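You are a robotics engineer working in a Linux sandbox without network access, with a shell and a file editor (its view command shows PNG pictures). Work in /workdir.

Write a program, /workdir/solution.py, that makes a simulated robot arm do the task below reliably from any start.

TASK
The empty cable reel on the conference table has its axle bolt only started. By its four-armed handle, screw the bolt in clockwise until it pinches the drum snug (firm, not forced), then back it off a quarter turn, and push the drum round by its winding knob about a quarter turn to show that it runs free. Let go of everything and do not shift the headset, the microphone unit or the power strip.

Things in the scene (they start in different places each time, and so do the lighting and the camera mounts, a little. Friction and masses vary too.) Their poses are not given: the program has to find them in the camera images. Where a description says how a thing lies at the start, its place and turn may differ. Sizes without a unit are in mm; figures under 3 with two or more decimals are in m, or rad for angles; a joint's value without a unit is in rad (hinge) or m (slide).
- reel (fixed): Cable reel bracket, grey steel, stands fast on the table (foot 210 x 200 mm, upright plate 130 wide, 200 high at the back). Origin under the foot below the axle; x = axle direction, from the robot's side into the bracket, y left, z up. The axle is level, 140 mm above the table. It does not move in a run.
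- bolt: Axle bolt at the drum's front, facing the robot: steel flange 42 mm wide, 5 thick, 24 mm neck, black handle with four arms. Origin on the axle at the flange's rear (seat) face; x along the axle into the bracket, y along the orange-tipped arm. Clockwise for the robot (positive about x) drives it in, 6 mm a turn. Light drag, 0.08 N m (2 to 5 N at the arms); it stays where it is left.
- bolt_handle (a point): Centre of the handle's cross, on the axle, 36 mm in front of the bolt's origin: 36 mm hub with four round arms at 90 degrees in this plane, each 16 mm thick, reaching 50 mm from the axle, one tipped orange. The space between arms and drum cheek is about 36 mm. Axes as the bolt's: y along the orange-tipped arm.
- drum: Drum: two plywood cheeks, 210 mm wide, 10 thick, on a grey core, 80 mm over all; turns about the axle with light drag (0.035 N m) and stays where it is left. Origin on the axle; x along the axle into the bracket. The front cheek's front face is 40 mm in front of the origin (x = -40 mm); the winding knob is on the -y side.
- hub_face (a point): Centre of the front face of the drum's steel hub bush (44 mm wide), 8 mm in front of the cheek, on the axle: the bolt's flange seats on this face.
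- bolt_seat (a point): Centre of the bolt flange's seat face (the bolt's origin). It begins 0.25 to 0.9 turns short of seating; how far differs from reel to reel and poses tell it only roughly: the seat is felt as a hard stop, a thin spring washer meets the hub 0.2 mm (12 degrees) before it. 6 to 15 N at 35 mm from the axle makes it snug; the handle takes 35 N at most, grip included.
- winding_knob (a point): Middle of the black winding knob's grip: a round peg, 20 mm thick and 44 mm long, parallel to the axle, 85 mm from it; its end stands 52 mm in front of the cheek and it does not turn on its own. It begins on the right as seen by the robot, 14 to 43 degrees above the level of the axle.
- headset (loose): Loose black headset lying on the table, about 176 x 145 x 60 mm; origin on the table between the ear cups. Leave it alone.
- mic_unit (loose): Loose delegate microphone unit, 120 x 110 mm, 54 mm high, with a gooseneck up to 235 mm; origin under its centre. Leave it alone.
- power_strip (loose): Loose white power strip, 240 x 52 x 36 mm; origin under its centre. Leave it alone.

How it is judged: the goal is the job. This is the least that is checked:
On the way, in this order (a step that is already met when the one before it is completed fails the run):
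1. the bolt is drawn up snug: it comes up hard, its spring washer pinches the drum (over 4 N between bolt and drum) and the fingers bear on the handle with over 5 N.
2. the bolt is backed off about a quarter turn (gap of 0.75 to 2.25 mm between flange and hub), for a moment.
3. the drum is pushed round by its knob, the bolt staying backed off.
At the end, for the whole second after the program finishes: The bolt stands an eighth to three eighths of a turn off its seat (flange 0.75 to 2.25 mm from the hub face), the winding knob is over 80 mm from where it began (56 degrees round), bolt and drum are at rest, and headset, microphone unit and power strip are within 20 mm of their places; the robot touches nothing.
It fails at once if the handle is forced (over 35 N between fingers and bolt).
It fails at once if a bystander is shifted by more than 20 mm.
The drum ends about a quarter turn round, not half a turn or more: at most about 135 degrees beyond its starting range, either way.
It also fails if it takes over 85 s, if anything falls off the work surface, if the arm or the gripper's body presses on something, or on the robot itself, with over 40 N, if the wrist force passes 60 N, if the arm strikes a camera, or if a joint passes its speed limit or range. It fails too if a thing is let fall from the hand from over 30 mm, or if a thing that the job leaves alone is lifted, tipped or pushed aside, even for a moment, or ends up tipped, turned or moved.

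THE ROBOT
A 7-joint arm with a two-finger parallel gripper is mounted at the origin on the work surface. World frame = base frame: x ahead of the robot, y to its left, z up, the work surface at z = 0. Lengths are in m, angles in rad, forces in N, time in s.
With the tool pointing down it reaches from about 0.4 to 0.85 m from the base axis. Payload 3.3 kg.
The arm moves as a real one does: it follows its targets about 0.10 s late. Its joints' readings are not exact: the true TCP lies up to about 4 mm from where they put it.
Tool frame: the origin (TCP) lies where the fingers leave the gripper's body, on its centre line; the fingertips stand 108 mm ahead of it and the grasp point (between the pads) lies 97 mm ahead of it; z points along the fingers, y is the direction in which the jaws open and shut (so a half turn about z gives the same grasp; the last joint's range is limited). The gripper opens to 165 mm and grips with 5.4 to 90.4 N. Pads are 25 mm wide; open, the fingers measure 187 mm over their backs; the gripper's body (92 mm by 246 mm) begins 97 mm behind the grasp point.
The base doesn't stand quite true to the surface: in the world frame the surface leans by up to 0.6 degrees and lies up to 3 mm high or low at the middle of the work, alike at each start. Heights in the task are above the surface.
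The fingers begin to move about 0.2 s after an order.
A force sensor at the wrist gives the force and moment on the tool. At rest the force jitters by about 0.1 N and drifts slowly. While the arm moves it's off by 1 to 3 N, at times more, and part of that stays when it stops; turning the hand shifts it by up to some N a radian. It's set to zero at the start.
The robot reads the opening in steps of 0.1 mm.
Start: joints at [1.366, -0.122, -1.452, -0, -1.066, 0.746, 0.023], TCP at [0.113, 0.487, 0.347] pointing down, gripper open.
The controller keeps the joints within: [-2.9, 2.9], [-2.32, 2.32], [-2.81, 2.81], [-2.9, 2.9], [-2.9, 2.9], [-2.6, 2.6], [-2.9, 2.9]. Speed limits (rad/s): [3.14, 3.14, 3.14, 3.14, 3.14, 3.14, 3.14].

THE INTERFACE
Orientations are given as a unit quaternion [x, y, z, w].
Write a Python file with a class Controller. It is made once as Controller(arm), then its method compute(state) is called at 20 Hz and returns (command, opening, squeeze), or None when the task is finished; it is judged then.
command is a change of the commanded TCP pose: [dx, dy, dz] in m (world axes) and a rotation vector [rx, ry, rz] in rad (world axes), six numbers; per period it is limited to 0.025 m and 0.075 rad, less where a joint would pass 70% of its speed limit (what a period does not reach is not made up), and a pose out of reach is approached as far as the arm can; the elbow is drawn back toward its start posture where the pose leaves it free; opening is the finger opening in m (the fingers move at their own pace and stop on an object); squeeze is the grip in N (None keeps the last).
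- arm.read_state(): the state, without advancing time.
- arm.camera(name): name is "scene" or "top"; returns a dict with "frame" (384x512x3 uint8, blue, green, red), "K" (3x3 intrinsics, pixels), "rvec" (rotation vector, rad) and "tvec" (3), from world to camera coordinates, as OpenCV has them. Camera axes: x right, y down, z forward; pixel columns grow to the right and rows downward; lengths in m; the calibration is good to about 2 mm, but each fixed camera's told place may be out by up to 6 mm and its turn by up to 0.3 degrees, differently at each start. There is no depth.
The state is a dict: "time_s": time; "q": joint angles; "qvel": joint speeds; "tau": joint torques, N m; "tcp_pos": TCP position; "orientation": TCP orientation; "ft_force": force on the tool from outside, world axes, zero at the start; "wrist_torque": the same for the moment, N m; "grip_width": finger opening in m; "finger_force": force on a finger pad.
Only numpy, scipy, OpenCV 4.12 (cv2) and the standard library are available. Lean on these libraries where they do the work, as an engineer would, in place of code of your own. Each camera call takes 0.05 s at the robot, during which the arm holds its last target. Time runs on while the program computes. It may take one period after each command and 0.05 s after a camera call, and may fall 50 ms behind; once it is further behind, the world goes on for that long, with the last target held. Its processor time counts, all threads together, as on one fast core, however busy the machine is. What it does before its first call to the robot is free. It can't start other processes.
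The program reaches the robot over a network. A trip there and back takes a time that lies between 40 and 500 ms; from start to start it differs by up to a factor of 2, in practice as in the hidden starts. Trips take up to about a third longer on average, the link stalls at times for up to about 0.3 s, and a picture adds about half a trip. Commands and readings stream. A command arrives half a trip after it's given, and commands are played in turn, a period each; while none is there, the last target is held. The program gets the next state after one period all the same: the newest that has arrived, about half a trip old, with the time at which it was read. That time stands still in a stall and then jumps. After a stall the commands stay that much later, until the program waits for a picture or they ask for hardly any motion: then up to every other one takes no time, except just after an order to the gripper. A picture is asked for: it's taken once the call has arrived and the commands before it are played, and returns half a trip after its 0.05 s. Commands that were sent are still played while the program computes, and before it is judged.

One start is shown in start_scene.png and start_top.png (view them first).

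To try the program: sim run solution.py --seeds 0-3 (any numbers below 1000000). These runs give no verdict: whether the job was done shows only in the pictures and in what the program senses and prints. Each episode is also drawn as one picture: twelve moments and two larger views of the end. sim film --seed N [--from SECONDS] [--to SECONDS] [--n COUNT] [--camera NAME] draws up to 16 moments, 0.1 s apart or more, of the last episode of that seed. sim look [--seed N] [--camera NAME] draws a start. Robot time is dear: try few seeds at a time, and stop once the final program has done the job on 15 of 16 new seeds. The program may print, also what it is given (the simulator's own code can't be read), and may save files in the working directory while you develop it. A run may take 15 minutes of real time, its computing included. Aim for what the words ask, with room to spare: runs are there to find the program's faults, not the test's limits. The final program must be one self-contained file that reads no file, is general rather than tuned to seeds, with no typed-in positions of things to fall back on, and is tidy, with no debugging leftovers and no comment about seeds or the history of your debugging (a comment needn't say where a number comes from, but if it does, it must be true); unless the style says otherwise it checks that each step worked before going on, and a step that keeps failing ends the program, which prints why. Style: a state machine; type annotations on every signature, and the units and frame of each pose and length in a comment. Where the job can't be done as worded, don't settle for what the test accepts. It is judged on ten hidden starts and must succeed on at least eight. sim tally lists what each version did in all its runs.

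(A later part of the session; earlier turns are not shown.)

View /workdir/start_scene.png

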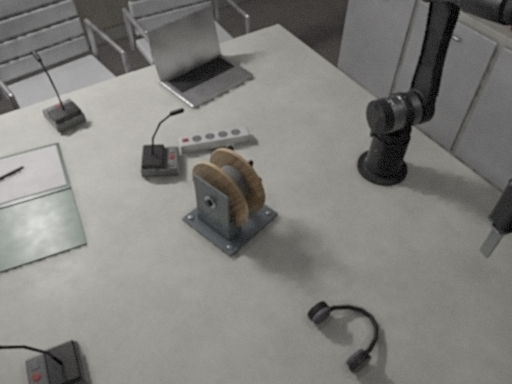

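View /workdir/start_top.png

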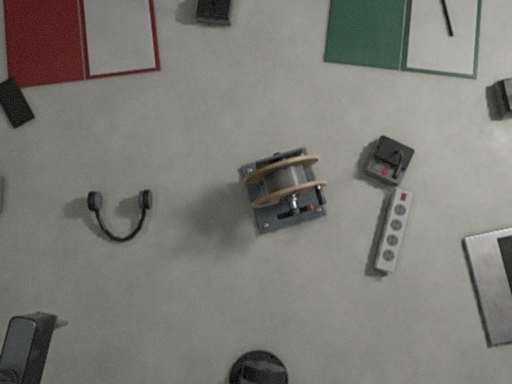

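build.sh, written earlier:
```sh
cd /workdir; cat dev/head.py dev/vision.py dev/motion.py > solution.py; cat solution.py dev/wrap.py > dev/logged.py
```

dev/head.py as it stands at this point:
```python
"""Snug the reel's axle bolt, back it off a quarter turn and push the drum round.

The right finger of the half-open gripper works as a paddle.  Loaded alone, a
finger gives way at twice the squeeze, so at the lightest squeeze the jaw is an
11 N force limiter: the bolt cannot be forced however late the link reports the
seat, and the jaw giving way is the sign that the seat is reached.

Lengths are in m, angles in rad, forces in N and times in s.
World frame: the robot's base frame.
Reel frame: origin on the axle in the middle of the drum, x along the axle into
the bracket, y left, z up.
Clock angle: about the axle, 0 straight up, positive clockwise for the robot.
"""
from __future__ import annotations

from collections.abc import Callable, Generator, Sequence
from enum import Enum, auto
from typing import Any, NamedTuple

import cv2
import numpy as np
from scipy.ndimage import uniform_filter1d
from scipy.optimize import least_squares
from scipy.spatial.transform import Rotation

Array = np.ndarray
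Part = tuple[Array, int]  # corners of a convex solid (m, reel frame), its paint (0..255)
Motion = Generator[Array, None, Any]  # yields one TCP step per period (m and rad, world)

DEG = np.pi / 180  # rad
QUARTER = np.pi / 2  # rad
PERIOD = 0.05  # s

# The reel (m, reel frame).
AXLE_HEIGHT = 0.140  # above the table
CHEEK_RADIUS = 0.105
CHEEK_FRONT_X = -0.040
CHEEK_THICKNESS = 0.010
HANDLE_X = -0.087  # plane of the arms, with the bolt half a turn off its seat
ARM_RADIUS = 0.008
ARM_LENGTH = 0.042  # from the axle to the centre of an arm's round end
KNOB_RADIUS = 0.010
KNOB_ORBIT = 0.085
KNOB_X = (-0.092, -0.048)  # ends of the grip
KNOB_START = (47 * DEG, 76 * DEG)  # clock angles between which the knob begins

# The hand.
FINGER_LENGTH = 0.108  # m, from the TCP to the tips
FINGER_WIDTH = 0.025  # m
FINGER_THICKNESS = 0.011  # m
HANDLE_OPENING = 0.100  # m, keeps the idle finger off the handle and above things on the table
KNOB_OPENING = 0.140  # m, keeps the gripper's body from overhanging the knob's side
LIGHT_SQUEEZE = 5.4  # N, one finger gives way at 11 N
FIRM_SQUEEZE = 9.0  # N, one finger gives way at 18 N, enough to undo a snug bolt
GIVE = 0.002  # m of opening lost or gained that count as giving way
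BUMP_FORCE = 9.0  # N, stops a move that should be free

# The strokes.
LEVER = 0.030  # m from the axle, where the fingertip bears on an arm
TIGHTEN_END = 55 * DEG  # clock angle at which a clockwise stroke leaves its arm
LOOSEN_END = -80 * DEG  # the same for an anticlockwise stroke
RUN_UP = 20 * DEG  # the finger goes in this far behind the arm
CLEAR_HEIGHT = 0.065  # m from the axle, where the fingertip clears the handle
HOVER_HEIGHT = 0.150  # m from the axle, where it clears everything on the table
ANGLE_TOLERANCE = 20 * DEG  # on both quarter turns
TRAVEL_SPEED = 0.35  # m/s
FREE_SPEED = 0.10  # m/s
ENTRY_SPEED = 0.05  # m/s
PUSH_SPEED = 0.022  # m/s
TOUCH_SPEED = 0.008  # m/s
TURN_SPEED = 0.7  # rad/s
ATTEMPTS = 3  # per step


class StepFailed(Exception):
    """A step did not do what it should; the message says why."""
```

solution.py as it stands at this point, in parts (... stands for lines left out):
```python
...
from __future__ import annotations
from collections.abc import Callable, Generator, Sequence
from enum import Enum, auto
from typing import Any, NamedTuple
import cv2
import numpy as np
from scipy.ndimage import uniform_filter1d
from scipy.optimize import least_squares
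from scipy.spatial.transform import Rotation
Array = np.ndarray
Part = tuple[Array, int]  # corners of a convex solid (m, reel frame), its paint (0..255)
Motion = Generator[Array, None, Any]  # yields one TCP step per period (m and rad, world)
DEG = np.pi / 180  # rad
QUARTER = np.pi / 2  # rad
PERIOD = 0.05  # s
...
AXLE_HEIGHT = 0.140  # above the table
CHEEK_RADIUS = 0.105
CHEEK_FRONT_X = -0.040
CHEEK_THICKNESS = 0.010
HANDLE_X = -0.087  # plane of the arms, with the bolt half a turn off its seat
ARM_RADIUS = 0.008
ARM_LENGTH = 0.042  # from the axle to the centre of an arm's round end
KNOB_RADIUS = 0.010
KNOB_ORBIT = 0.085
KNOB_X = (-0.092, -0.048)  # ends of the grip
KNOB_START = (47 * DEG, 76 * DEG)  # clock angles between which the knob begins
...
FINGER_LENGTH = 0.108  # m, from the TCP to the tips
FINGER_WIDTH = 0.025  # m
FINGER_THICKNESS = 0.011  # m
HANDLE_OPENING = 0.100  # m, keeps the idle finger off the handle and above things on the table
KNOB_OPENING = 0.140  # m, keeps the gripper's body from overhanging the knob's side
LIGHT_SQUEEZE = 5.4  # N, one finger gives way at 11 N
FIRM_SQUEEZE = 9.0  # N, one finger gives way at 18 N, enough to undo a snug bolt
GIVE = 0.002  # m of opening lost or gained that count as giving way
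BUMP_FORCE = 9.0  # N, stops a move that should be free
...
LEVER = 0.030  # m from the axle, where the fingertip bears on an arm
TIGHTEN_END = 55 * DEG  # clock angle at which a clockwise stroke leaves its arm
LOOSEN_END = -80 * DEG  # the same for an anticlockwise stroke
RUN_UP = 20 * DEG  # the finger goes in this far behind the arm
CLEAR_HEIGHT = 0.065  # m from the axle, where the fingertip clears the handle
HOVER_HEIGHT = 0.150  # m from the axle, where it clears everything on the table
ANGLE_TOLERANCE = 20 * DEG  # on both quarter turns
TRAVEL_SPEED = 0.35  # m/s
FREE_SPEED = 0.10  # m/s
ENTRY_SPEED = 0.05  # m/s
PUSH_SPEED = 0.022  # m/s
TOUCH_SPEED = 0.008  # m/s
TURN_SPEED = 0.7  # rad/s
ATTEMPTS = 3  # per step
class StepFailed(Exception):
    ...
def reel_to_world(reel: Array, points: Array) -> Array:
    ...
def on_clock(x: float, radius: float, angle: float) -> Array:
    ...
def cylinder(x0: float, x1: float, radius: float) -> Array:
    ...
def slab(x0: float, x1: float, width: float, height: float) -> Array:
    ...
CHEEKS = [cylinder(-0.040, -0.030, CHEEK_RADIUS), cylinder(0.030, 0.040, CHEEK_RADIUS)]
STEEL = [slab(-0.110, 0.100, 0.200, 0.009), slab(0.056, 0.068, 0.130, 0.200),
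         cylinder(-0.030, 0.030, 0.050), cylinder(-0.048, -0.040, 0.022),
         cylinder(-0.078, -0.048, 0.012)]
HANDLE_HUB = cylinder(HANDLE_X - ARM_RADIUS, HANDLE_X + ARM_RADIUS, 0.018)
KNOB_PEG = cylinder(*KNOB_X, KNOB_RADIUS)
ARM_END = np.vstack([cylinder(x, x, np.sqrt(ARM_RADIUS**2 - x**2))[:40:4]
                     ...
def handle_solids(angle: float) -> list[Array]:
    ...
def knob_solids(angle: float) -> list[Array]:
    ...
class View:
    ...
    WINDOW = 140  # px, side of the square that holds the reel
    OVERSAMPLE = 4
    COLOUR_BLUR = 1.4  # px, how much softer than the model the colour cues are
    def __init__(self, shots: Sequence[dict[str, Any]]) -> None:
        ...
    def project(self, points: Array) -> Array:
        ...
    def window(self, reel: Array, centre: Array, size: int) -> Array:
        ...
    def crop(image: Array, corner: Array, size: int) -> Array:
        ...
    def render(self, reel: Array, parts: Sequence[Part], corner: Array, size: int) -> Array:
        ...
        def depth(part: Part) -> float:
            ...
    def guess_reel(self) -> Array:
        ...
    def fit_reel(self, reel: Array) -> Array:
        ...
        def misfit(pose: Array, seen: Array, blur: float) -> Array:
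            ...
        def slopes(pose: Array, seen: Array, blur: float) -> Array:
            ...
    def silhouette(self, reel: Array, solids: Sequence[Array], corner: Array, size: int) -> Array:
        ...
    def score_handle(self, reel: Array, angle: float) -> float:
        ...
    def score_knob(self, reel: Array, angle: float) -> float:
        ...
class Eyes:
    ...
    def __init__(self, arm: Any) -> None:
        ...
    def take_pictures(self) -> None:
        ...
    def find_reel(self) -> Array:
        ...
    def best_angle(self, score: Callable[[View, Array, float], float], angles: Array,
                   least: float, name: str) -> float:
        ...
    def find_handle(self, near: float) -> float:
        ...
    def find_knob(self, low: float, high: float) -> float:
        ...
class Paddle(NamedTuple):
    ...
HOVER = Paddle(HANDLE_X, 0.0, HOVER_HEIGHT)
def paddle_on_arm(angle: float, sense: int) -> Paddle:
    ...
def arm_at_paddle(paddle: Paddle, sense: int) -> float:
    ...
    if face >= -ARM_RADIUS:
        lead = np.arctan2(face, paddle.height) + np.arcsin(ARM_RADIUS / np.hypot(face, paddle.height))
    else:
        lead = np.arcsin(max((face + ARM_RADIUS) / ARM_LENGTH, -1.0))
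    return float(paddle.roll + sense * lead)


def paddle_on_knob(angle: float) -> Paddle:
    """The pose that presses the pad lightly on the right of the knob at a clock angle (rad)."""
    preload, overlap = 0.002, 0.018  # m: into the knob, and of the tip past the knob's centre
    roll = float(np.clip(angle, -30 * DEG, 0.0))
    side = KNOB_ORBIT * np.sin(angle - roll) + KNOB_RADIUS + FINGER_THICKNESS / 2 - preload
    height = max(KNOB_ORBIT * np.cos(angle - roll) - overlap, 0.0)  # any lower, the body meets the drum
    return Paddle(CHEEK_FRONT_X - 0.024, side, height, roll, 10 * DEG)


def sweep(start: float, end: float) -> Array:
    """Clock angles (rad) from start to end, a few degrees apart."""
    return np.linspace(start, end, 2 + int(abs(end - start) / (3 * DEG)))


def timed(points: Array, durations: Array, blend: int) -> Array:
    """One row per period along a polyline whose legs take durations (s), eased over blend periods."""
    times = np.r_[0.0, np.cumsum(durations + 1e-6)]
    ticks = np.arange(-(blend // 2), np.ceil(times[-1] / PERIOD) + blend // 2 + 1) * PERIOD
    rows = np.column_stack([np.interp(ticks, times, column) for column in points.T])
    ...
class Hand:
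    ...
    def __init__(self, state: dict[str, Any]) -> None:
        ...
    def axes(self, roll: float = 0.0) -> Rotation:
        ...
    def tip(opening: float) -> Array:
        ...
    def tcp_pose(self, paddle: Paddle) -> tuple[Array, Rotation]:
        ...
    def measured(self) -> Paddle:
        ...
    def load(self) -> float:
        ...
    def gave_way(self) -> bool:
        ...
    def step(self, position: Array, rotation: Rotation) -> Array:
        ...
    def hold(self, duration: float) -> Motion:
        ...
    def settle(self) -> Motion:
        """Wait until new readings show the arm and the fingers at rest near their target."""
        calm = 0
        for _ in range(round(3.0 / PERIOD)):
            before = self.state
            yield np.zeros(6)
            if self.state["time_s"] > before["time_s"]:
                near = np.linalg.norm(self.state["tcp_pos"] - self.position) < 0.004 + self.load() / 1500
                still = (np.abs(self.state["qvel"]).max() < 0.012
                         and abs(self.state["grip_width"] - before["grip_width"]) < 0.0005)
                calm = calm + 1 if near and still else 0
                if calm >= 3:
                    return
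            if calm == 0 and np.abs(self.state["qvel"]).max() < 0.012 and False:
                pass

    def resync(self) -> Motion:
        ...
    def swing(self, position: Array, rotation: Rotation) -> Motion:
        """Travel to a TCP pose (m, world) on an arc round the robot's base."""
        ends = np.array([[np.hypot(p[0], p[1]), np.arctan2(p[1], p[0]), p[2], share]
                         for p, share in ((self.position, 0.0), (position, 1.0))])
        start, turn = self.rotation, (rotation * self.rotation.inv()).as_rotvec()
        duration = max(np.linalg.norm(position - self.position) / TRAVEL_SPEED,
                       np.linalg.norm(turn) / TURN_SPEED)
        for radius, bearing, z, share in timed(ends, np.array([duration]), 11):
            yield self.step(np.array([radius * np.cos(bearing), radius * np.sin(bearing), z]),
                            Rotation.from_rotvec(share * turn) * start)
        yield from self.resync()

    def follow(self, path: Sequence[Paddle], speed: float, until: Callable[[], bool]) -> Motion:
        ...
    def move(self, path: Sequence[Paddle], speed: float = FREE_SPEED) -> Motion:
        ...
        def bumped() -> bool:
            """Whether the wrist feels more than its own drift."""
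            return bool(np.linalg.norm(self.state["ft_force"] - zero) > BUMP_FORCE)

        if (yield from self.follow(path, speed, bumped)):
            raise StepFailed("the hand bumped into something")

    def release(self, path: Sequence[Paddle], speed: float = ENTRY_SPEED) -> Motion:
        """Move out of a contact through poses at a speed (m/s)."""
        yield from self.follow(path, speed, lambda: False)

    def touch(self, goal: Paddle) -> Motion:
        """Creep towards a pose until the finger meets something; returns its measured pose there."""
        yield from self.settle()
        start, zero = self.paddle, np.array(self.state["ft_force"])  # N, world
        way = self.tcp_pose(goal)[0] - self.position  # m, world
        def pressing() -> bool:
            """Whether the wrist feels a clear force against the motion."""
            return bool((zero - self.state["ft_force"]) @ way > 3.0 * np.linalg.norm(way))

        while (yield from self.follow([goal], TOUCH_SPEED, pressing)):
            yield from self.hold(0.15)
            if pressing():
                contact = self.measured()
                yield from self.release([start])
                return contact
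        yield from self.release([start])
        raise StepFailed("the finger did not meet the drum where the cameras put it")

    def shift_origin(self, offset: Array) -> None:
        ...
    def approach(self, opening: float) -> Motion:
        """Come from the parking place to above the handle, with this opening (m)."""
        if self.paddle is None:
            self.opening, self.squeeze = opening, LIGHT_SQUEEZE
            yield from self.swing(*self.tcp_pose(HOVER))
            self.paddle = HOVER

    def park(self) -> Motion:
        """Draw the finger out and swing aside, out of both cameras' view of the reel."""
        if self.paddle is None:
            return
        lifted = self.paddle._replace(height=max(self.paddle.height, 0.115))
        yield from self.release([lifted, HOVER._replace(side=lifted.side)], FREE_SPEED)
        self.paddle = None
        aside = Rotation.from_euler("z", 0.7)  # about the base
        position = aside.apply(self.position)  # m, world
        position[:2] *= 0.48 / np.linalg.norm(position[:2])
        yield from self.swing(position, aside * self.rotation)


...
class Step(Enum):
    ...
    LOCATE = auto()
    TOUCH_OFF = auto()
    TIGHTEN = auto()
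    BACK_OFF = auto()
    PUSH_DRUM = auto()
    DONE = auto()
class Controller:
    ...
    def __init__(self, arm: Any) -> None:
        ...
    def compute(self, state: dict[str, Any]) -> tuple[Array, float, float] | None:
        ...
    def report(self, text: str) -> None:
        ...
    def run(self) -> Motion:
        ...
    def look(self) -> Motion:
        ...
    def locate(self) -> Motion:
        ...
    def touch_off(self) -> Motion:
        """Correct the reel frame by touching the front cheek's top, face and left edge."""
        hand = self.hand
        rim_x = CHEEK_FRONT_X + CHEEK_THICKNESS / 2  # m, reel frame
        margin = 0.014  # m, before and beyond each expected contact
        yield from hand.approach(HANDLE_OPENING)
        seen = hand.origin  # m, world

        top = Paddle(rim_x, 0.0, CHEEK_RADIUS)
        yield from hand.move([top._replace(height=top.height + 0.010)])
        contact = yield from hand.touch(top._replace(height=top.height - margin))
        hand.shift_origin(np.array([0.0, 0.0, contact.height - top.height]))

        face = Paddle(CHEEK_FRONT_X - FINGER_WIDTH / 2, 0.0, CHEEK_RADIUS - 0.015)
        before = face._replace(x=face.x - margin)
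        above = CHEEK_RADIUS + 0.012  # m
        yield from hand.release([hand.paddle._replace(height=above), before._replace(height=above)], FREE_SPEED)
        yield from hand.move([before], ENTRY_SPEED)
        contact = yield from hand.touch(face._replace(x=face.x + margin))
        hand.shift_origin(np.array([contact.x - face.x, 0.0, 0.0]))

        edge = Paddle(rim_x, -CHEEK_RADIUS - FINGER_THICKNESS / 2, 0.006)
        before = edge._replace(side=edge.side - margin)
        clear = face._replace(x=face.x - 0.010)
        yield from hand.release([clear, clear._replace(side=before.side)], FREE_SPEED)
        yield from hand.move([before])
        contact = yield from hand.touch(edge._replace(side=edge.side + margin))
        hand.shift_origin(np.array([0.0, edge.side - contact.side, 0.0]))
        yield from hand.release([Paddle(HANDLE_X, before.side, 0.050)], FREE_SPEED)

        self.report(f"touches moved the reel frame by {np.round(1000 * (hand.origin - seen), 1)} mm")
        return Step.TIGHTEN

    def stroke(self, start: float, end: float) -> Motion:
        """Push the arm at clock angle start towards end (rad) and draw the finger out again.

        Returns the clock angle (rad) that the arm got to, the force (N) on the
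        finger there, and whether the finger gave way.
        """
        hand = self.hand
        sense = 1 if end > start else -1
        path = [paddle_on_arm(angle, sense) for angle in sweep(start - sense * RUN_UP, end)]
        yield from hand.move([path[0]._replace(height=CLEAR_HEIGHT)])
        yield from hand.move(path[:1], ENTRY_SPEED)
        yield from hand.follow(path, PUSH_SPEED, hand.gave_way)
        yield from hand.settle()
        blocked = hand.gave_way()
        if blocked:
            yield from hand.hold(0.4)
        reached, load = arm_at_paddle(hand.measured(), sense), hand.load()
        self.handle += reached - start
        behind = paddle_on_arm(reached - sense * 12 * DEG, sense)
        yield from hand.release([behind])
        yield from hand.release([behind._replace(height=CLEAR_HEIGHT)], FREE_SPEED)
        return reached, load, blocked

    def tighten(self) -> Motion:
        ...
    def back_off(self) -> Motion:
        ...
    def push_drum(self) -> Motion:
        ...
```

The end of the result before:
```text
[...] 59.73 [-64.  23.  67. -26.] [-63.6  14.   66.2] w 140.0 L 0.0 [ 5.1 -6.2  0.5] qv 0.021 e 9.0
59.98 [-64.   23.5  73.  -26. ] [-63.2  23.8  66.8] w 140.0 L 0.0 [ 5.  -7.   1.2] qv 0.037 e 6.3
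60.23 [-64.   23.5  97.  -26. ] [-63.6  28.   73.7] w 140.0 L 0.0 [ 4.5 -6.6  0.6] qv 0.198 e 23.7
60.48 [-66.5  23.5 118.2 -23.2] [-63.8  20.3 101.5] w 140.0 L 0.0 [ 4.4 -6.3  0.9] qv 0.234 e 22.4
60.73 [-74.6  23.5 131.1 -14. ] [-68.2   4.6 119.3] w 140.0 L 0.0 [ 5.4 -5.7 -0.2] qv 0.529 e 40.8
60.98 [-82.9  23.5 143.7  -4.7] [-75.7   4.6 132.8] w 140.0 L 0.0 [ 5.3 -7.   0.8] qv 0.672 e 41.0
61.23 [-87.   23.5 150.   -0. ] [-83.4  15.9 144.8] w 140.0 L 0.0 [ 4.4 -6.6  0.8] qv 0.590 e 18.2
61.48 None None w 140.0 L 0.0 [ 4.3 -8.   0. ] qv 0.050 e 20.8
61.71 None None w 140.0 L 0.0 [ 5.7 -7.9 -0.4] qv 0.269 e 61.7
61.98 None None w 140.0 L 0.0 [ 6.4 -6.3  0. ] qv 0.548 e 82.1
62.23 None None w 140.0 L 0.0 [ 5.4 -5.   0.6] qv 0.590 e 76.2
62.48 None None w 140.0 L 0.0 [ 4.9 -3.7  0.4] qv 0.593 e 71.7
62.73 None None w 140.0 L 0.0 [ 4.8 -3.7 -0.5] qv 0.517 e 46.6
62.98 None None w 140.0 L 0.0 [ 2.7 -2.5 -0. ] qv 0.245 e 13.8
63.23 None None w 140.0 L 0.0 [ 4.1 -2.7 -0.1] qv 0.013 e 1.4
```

```bash
cd /workdir; python3 - <<'E'
s=open('dev/motion.py').read()
def rep(a,b):
    global s
    assert s.count(a)==1,a
    s=s.replace(a,b)
def between(a,b,new):
    global s
    i=s.index(a); j=s.index(b,i) if b else len(s); s=s[:i]+new+s[j:]
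rep('''            if calm == 0 and np.abs(self.state["qvel"]).max() < 0.012 and False:
                pass
''','')
rep("< 0.012\n                         and","< 0.02\n                         and")
between('def paddle_on_knob','def sweep','''def paddle_on_knob(angle: float) -> Paddle:
    """The pose that presses the pad on the right of the knob at a clock angle (rad).

    Where the knob climbs steeply the pad climbs faster still, so that friction
    lifts the knob instead of wedging it.
    """
    overlap = np.interp(angle, [25 * DEG, 85 * DEG], [0.009, 0.026])  # m, tip past the knob's centre
    roll = float(np.clip(angle, -30 * DEG, 0.0))
    side = KNOB_ORBIT * np.sin(angle - roll) + KNOB_RADIUS + FINGER_THICKNESS / 2
    height = max(KNOB_ORBIT * np.cos(angle - roll) - overlap, 0.0)  # any lower, the body meets the drum
    return Paddle(CHEEK_FRONT_X - 0.024, side, height, roll, 10 * DEG)


''')
rep('''                            Rotation.from_rotvec(share * turn) * start)
        yield from self.resync()
''','''                            Rotation.from_rotvec(share * turn) * start)
''')
rep('''            yield from self.swing(*self.tcp_pose(HOVER))
            self.paddle = HOVER
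''','''            yield from self.swing(*self.tcp_pose(HOVER))
            self.paddle = HOVER
            yield from self.resync()
''')
rep('''    def release(self, path: Sequence[Paddle], speed: float = ENTRY_SPEED) -> Motion:
        """Move out of a contact through poses at a speed (m/s)."""
        yield from self.follow(path, speed, lambda: False)
''','''    def release(self, path: Sequence[Paddle], speed: float = FREE_SPEED) -> Motion:
        """Move out of a contact through poses at a speed (m/s)."""
        yield from self.follow(path, speed, lambda: False)

    def push(self, path: Sequence[Paddle], speed: float) -> Motion:
        """Push along poses at a speed (m/s) unless the finger gives way; returns the peak load (N)."""
        loads = []

        def blocked() -> bool:
            """Note the load, and tell whether it has overcome the jaw."""
            loads.append(self.load())
            return self.gave_way()

        yield from self.follow(path, speed, blocked)
        yield from self.settle()
        return max(*loads, self.load())
''')
rep('''                yield from self.release([start])
                return contact
        yield from self.release([start])
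''','''                yield from self.release([start], ENTRY_SPEED)
                return contact
        yield from self.release([start], ENTRY_SPEED)
''')
rep("HOVER._replace(side=lifted.side)], FREE_SPEED)","HOVER._replace(side=lifted.side)])")
rep("before._replace(height=above)], FREE_SPEED)","before._replace(height=above)])")
rep("clear._replace(side=before.side)], FREE_SPEED)","clear._replace(side=before.side)])")
rep("before.side, 0.050)], FREE_SPEED)","before.side, 0.050)])")
rep("top.height + 0.010)])","top.height + 0.010)], ENTRY_SPEED)")
between('    def stroke(',None,'''    def stroke(self, goal: float) -> Motion:
        """Push the handiest arm once, to bring the handle nearer to a clock angle (rad).

        Returns the force (N) that the handle held against the finger, 0 if it ran free.
        """
        hand = self.hand
        sense = 1 if goal > self.handle else -1
        limit = TIGHTEN_END if sense > 0 else LOOSEN_END  # rad
        room = SHORTEST_STROKE + (sense * (limit - self.handle) - SHORTEST_STROKE) % QUARTER  # rad
        start = limit - sense * room  # rad
        end = start + sense * min(room, abs(goal - self.handle))  # rad
        path = [paddle_on_arm(angle, sense) for angle in sweep(start - sense * RUN_UP, end)]

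        yield from hand.approach(HANDLE_OPENING)
        hand.squeeze = LIGHT_SQUEEZE if sense > 0 else FIRM_SQUEEZE
        yield from hand.move([path[0]._replace(height=CLEAR_HEIGHT)])
        yield from hand.move(path[:1], ENTRY_SPEED)
        peak = yield from hand.push(path, PUSH_SPEED)
        held = 0.0
        if hand.gave_way():
            yield from hand.hold(0.4)
            held = hand.load()
        reached = arm_at_paddle(hand.measured(), sense)  # rad
        behind = paddle_on_arm(reached - sense * 12 * DEG, sense)
        if held:
            yield from hand.release([behind], ENTRY_SPEED)
        yield from hand.release([behind, behind._replace(height=CLEAR_HEIGHT)])

        if peak < 0.5 and abs(end - start) > RUN_UP:
            raise StepFailed("the finger did not feel the handle")
        self.handle += reached - start
        return held

    def tighten(self) -> Motion:
        """Push arm after arm over the top until the bolt holds against the jaw's force limit."""
        while self.handle - self.handle_start < 5 * QUARTER:
            held = yield from self.stroke(np.inf)
            turned = self.handle - self.handle_start  # rad
            if held:
                if turned < QUARTER - ANGLE_TOLERANCE or held < 1.5 * LIGHT_SQUEEZE:
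                    raise StepFailed("the finger was stopped, but not by the bolt's seat")
                self.seat = self.handle
                self.report(f"snug after {turned / (2 * np.pi):.2f} turns, {held:.1f} N on the handle")
                return Step.BACK_OFF
        raise StepFailed("the bolt does not come up to its seat")

    def back_off(self) -> Motion:
        """Turn the handle to a quarter turn short of the seat, and check that in the pictures."""
        goal = self.seat - QUARTER  # rad
        for _ in range(2):
            if abs(self.handle - goal) > SHORTEST_STROKE and (yield from self.stroke(goal)):
                raise StepFailed("the bolt does not come loose")
        yield from self.look()
        backed = self.seat - self.handle  # rad
        self.report(f"backed off by {backed / DEG:.0f} deg")
        if abs(backed - QUARTER) > ANGLE_TOLERANCE:
            raise StepFailed("the bolt is not a quarter turn off its seat")
        return Step.PUSH_DRUM

    def push_drum(self) -> Motion:
        """Push the knob a quarter turn over the top, and check drum and bolt in the pictures."""
        hand = self.hand
        goal = self.knob_start - QUARTER  # rad
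        if self.knob - goal > ANGLE_TOLERANCE:
            path = [paddle_on_knob(angle) for angle in sweep(min(self.knob + 8 * DEG, QUARTER), goal)]
            beside = path[0]._replace(side=path[0].side + 0.008)
            yield from hand.approach(KNOB_OPENING)
            yield from hand.move([beside._replace(height=0.125), beside._replace(height=beside.height + 0.045)])
            yield from hand.move([beside], ENTRY_SPEED)
            yield from hand.push(path, KNOB_SPEED)
            jammed = hand.gave_way()
            yield from hand.release([hand.paddle._replace(side=hand.measured().side + 0.010)], ENTRY_SPEED)
            if jammed:
                raise StepFailed("the drum does not run free")
            yield from self.look()
        turned, backed = self.knob_start - self.knob, self.seat - self.handle  # rad
        self.report(f"drum turned by {turned / DEG:.0f} deg, bolt {backed / DEG:.0f} deg off its seat")
        if abs(turned - QUARTER) > ANGLE_TOLERANCE:
            raise StepFailed("the drum is not a quarter turn round")
        if abs(backed - QUARTER) > 1.5 * ANGLE_TOLERANCE:
            raise StepFailed("the bolt did not stay where it was left")
        return Step.DONE
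''')
open('dev/motion.py','w').write(s)
s=open('dev/head.py').read()
rep("RUN_UP = 20 * DEG","SHORTEST_STROKE = 7 * DEG\nRUN_UP = 16 * DEG")
rep("FREE_SPEED = 0.10","FREE_SPEED = 0.15"); rep("ENTRY_SPEED = 0.05","ENTRY_SPEED = 0.07")
rep("PUSH_SPEED = 0.022  # m/s\n","PUSH_SPEED = 0.028  # m/s\nKNOB_SPEED = 0.040  # m/s\n"); rep("TOUCH_SPEED = 0.008","TOUCH_SPEED = 0.010")
rep("TURN_SPEED = 0.7","TURN_SPEED = 0.9"); rep("TRAVEL_SPEED = 0.35","TRAVEL_SPEED = 0.40")
open('dev/head.py','w').write(s)
E
sh dev/build.sh; rm data/run_*; sim run dev/logged.py --seeds 1-4; ls data
```

```bash
cd /workdir; for i in $(seq 100 129); do sim look --seed $i --camera top >/dev/null; done; python3 -c "
import cv2,numpy as np
T=[cv2.imread('pics/look_%d.png'%i) for i in range(100,130)]; print(T[0].shape)
T=[t[60:300,70:440] for t in T]
cv2.imwrite('pics/t.png',np.vstack([np.hstack(T[i:i+5]) for i in range(0,30,5)]))"; rm pics/look_1??.png
```

View /workdir/pics/t.png

```text
seed 1: ran (57.83 s, 0.33 s of it while the program computed)
  peaks (forces smoothed over 0.04 s; joint_speed as a share of its limit): {'wrist_N': 11.64, 'joint_speed': 0.29}
  printed:
      0.0 s  reel at 0.656, 0.199 m, yaw 16 deg; handle at 34 deg, knob at 70 deg
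     15.9 s  touches moved the reel frame by [ 0.1 -7.9  2. ] mm
     35.5 s  snug after 0.69 turns, 11.0 N on the handle
     43.3 s  backed off by 88 deg
     55.7 s  drum turned by 92 deg, bolt 90 deg off its seat
     55.7 s  done
seed 2: ran (55.28 s, 0.32 s of it while the program computed)
  peaks (forces smoothed over 0.04 s; joint_speed as a share of its limit): {'wrist_N': 13.78, 'joint_speed': 0.37}
  printed:
      0.0 s  reel at 0.545, -0.127 m, yaw -14 deg; handle at -26 deg, knob at 50 deg
     16.1 s  touches moved the reel frame by [-5.7 -7.8 -0.9] mm
     31.1 s  snug after 0.52 turns, 10.6 N on the handle
     41.6 s  backed off by 91 deg
     53.3 s  drum turned by 92 deg, bolt 91 deg off its seat
     53.3 s  done
seed 3: ran (57.48 s, 0.33 s of it while the program computed)
  peaks (forces smoothed over 0.04 s; joint_speed as a share of its limit): {'wrist_N': 11.95, 'joint_speed': 0.38}
  printed:
      0.0 s  reel at 0.574, -0.096 m, yaw 3 deg; handle at -14 deg, knob at 54 deg
     15.2 s  touches moved the reel frame by [-6.3  0.6 -0.6] mm
     36.1 s  snug after 0.83 turns, 10.8 N on the handle
     43.5 s  backed off by 89 deg
     55.4 s  drum turned by 94 deg, bolt 89 deg off its seat
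     55.4 s  done
seed 4: ran (53.44 s, 0.31 s of it while the program computed)
  peaks (forces smoothed over 0.04 s; joint_speed as a share of its limit): {'wrist_N': 11.36, 'joint_speed': 0.28}
  printed:
      0.0 s  reel at 0.698, -0.001 m, yaw -14 deg; handle at 2 deg, knob at 68 deg
     16.4 s  touches moved the reel frame by [ 2.1 -1.1  1.1] mm
     31.3 s  snug after 0.51 turns, 10.8 N on the handle
     38.7 s  backed off by 85 deg
     51.3 s  drum turned by 100 deg, bolt 85 deg off its seat
     51.3 s  done
seed 1 drawn, picture: /workdir/pics/film_13_1.png
seed 2 drawn, picture: /workdir/pics/film_13_2.png
seed 3 drawn, picture: /workdir/pics/film_13_3.png
seed 4 drawn, picture: /workdir/pics/film_13_4.png
4 run
cap_1799224521616.pkl
cap_1799224521654.pkl
cap_1799224522152.pkl
cap_1799224522189.pkl
cap_1799224524732.pkl
cap_1799224524856.pkl
e1.pkl
e2.pkl
run_0.545_-0.127.pkl
run_0.574_-0.096.pkl
run_0.656_0.199.pkl
run_0.698_-0.001.pkl
```

```text
[ WARN:0@0.008] global loadsave.cpp:275 findDecoder imread_('pics/look_100.png'): can't open/read file: check file path/integrity
[ WARN:0@0.008] global loadsave.cpp:275 findDecoder imread_('pics/look_101.png'): can't open/read file: check file path/integrity
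[ WARN:0@0.008] global loadsave.cpp:275 findDecoder imread_('pics/look_102.png'): can't open/read file: check file path/integrity
[ WARN:0@0.008] global loadsave.cpp:275 findDecoder imread_('pics/look_103.png'): can't open/read file: check file path/integrity
[ WARN:0@0.008] global loadsave.cpp:275 findDecoder imread_('pics/look_104.png'): can't open/read file: check file path/integrity
[ WARN:0@0.008] global loadsave.cpp:275 findDecoder imread_('pics/look_105.png'): can't open/read file: check file path/integrity
[ WARN:0@0.008] global loadsave.cpp:275 findDecoder imread_('pics/look_106.png'): can't open/read file: check file path/integrity
[ WARN:0@0.008] global loadsave.cpp:275 findDecoder imread_('pics/look_107.png'): can't open/read file: check file path/integrity
[ WARN:0@0.008] global loadsave.cpp:275 findDecoder imread_('pics/look_108.png'): can't open/read file: check file path/integrity
[ WARN:0@0.008] global loadsave.cpp:275 findDecoder imread_('pics/look_109.png'): can't open/read file: check file path/integrity
[ WARN:0@0.008] global loadsave.cpp:275 findDecoder imread_('pics/look_110.png'): can't open/read file: check file path/integrity
[ WARN:0@0.008] global loadsave.cpp:275 findDecoder imread_('pics/look_111.png'): can't open/read file: check file path/integrity
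[ WARN:0@0.008] global loadsave.cpp:275 findDecoder imread_('pics/look_112.png'): can't open/read file: check file path/integrity
[ WARN:0@0.008] global loadsave.cpp:275 findDecoder imread_('pics/look_113.png'): can't open/read file: check file path/integrity
[ WARN:0@0.008] global loadsave.cpp:275 findDecoder imread_('pics/look_114.png'): can't open/read file: check file path/integrity
[ WARN:0@0.008] global loadsave.cpp:275 findDecoder imread_('pics/look_115.png'): can't open/read file: check file path/integrity
[ WARN:0@0.008] global loadsave.cpp:275 findDecoder imread_('pics/look_116.png'): can't open/read file: check file path/integrity
[ WARN:0@0.008] global loadsave.cpp:275 findDecoder imread_('pics/look_117.png'): can't open/read file: check file path/integrity
[ WARN:0@0.008] global loadsave.cpp:275 findDecoder imread_('pics/look_118.png'): can't open/read file: check file path/integrity
[ WARN:0@0.008] global loadsave.cpp:275 findDecoder imread_('pics/look_119.png'): can't open/read file: check file path/integrity
[ WARN:0@0.008] global loadsave.cpp:275 findDecoder imread_('pics/look_120.png'): can't open/read file: check file path/integrity
[ WARN:0@0.008] global loadsave.cpp:275 findDecoder imread_('pics/look_121.png'): can't open/read file: check file path/integrity
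[ WARN:0@0.008] global loadsave.cpp:275 findDecoder imread_('pics/look_122.png'): can't open/read file: check file path/integrity
[ WARN:0@0.008] global loadsave.cpp:275 findDecoder imread_('pics/look_123.png'): can't open/read file: check file path/integrity
[ WARN:0@0.008] global loadsave.cpp:275 findDecoder imread_('pics/look_124.png'): can't open/read file: check file path/integrity
[ WARN:0@0.008] global loadsave.cpp:275 findDecoder imread_('pics/look_125.png'): can't open/read file: check file path/integrity
[ WARN:0@0.008] global loadsave.cpp:275 findDecoder imread_('pics/look_126.png'): can't open/read file: check file path/integrity
[ WARN:0@0.008] global loadsave.cpp:275 findDecoder imread_('pics/look_127.png'): can't open/read file: check file path/integrity
[ WARN:0@0.008] global loadsave.cpp:275 findDecoder imread_('pics/look_128.png'): can't open/read file: check file path/integrity
[ WARN:0@0.008] global loadsave.cpp:275 findDecoder imread_('pics/look_129.png'): can't open/read file: check file path/integrity
Traceback (most recent call last):
  File "<string>", line 3, in <module>
    T=[cv2.imread('pics/look_%d.png'%i) for i in range(100,130)]; print(T[0].shape)
                                                                        ^^^^^^^^^^
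AttributeError: 'NoneType' object has no attribute 'shape'
rm: cannot remove 'pics/look_1??.png': No such file or directory
```

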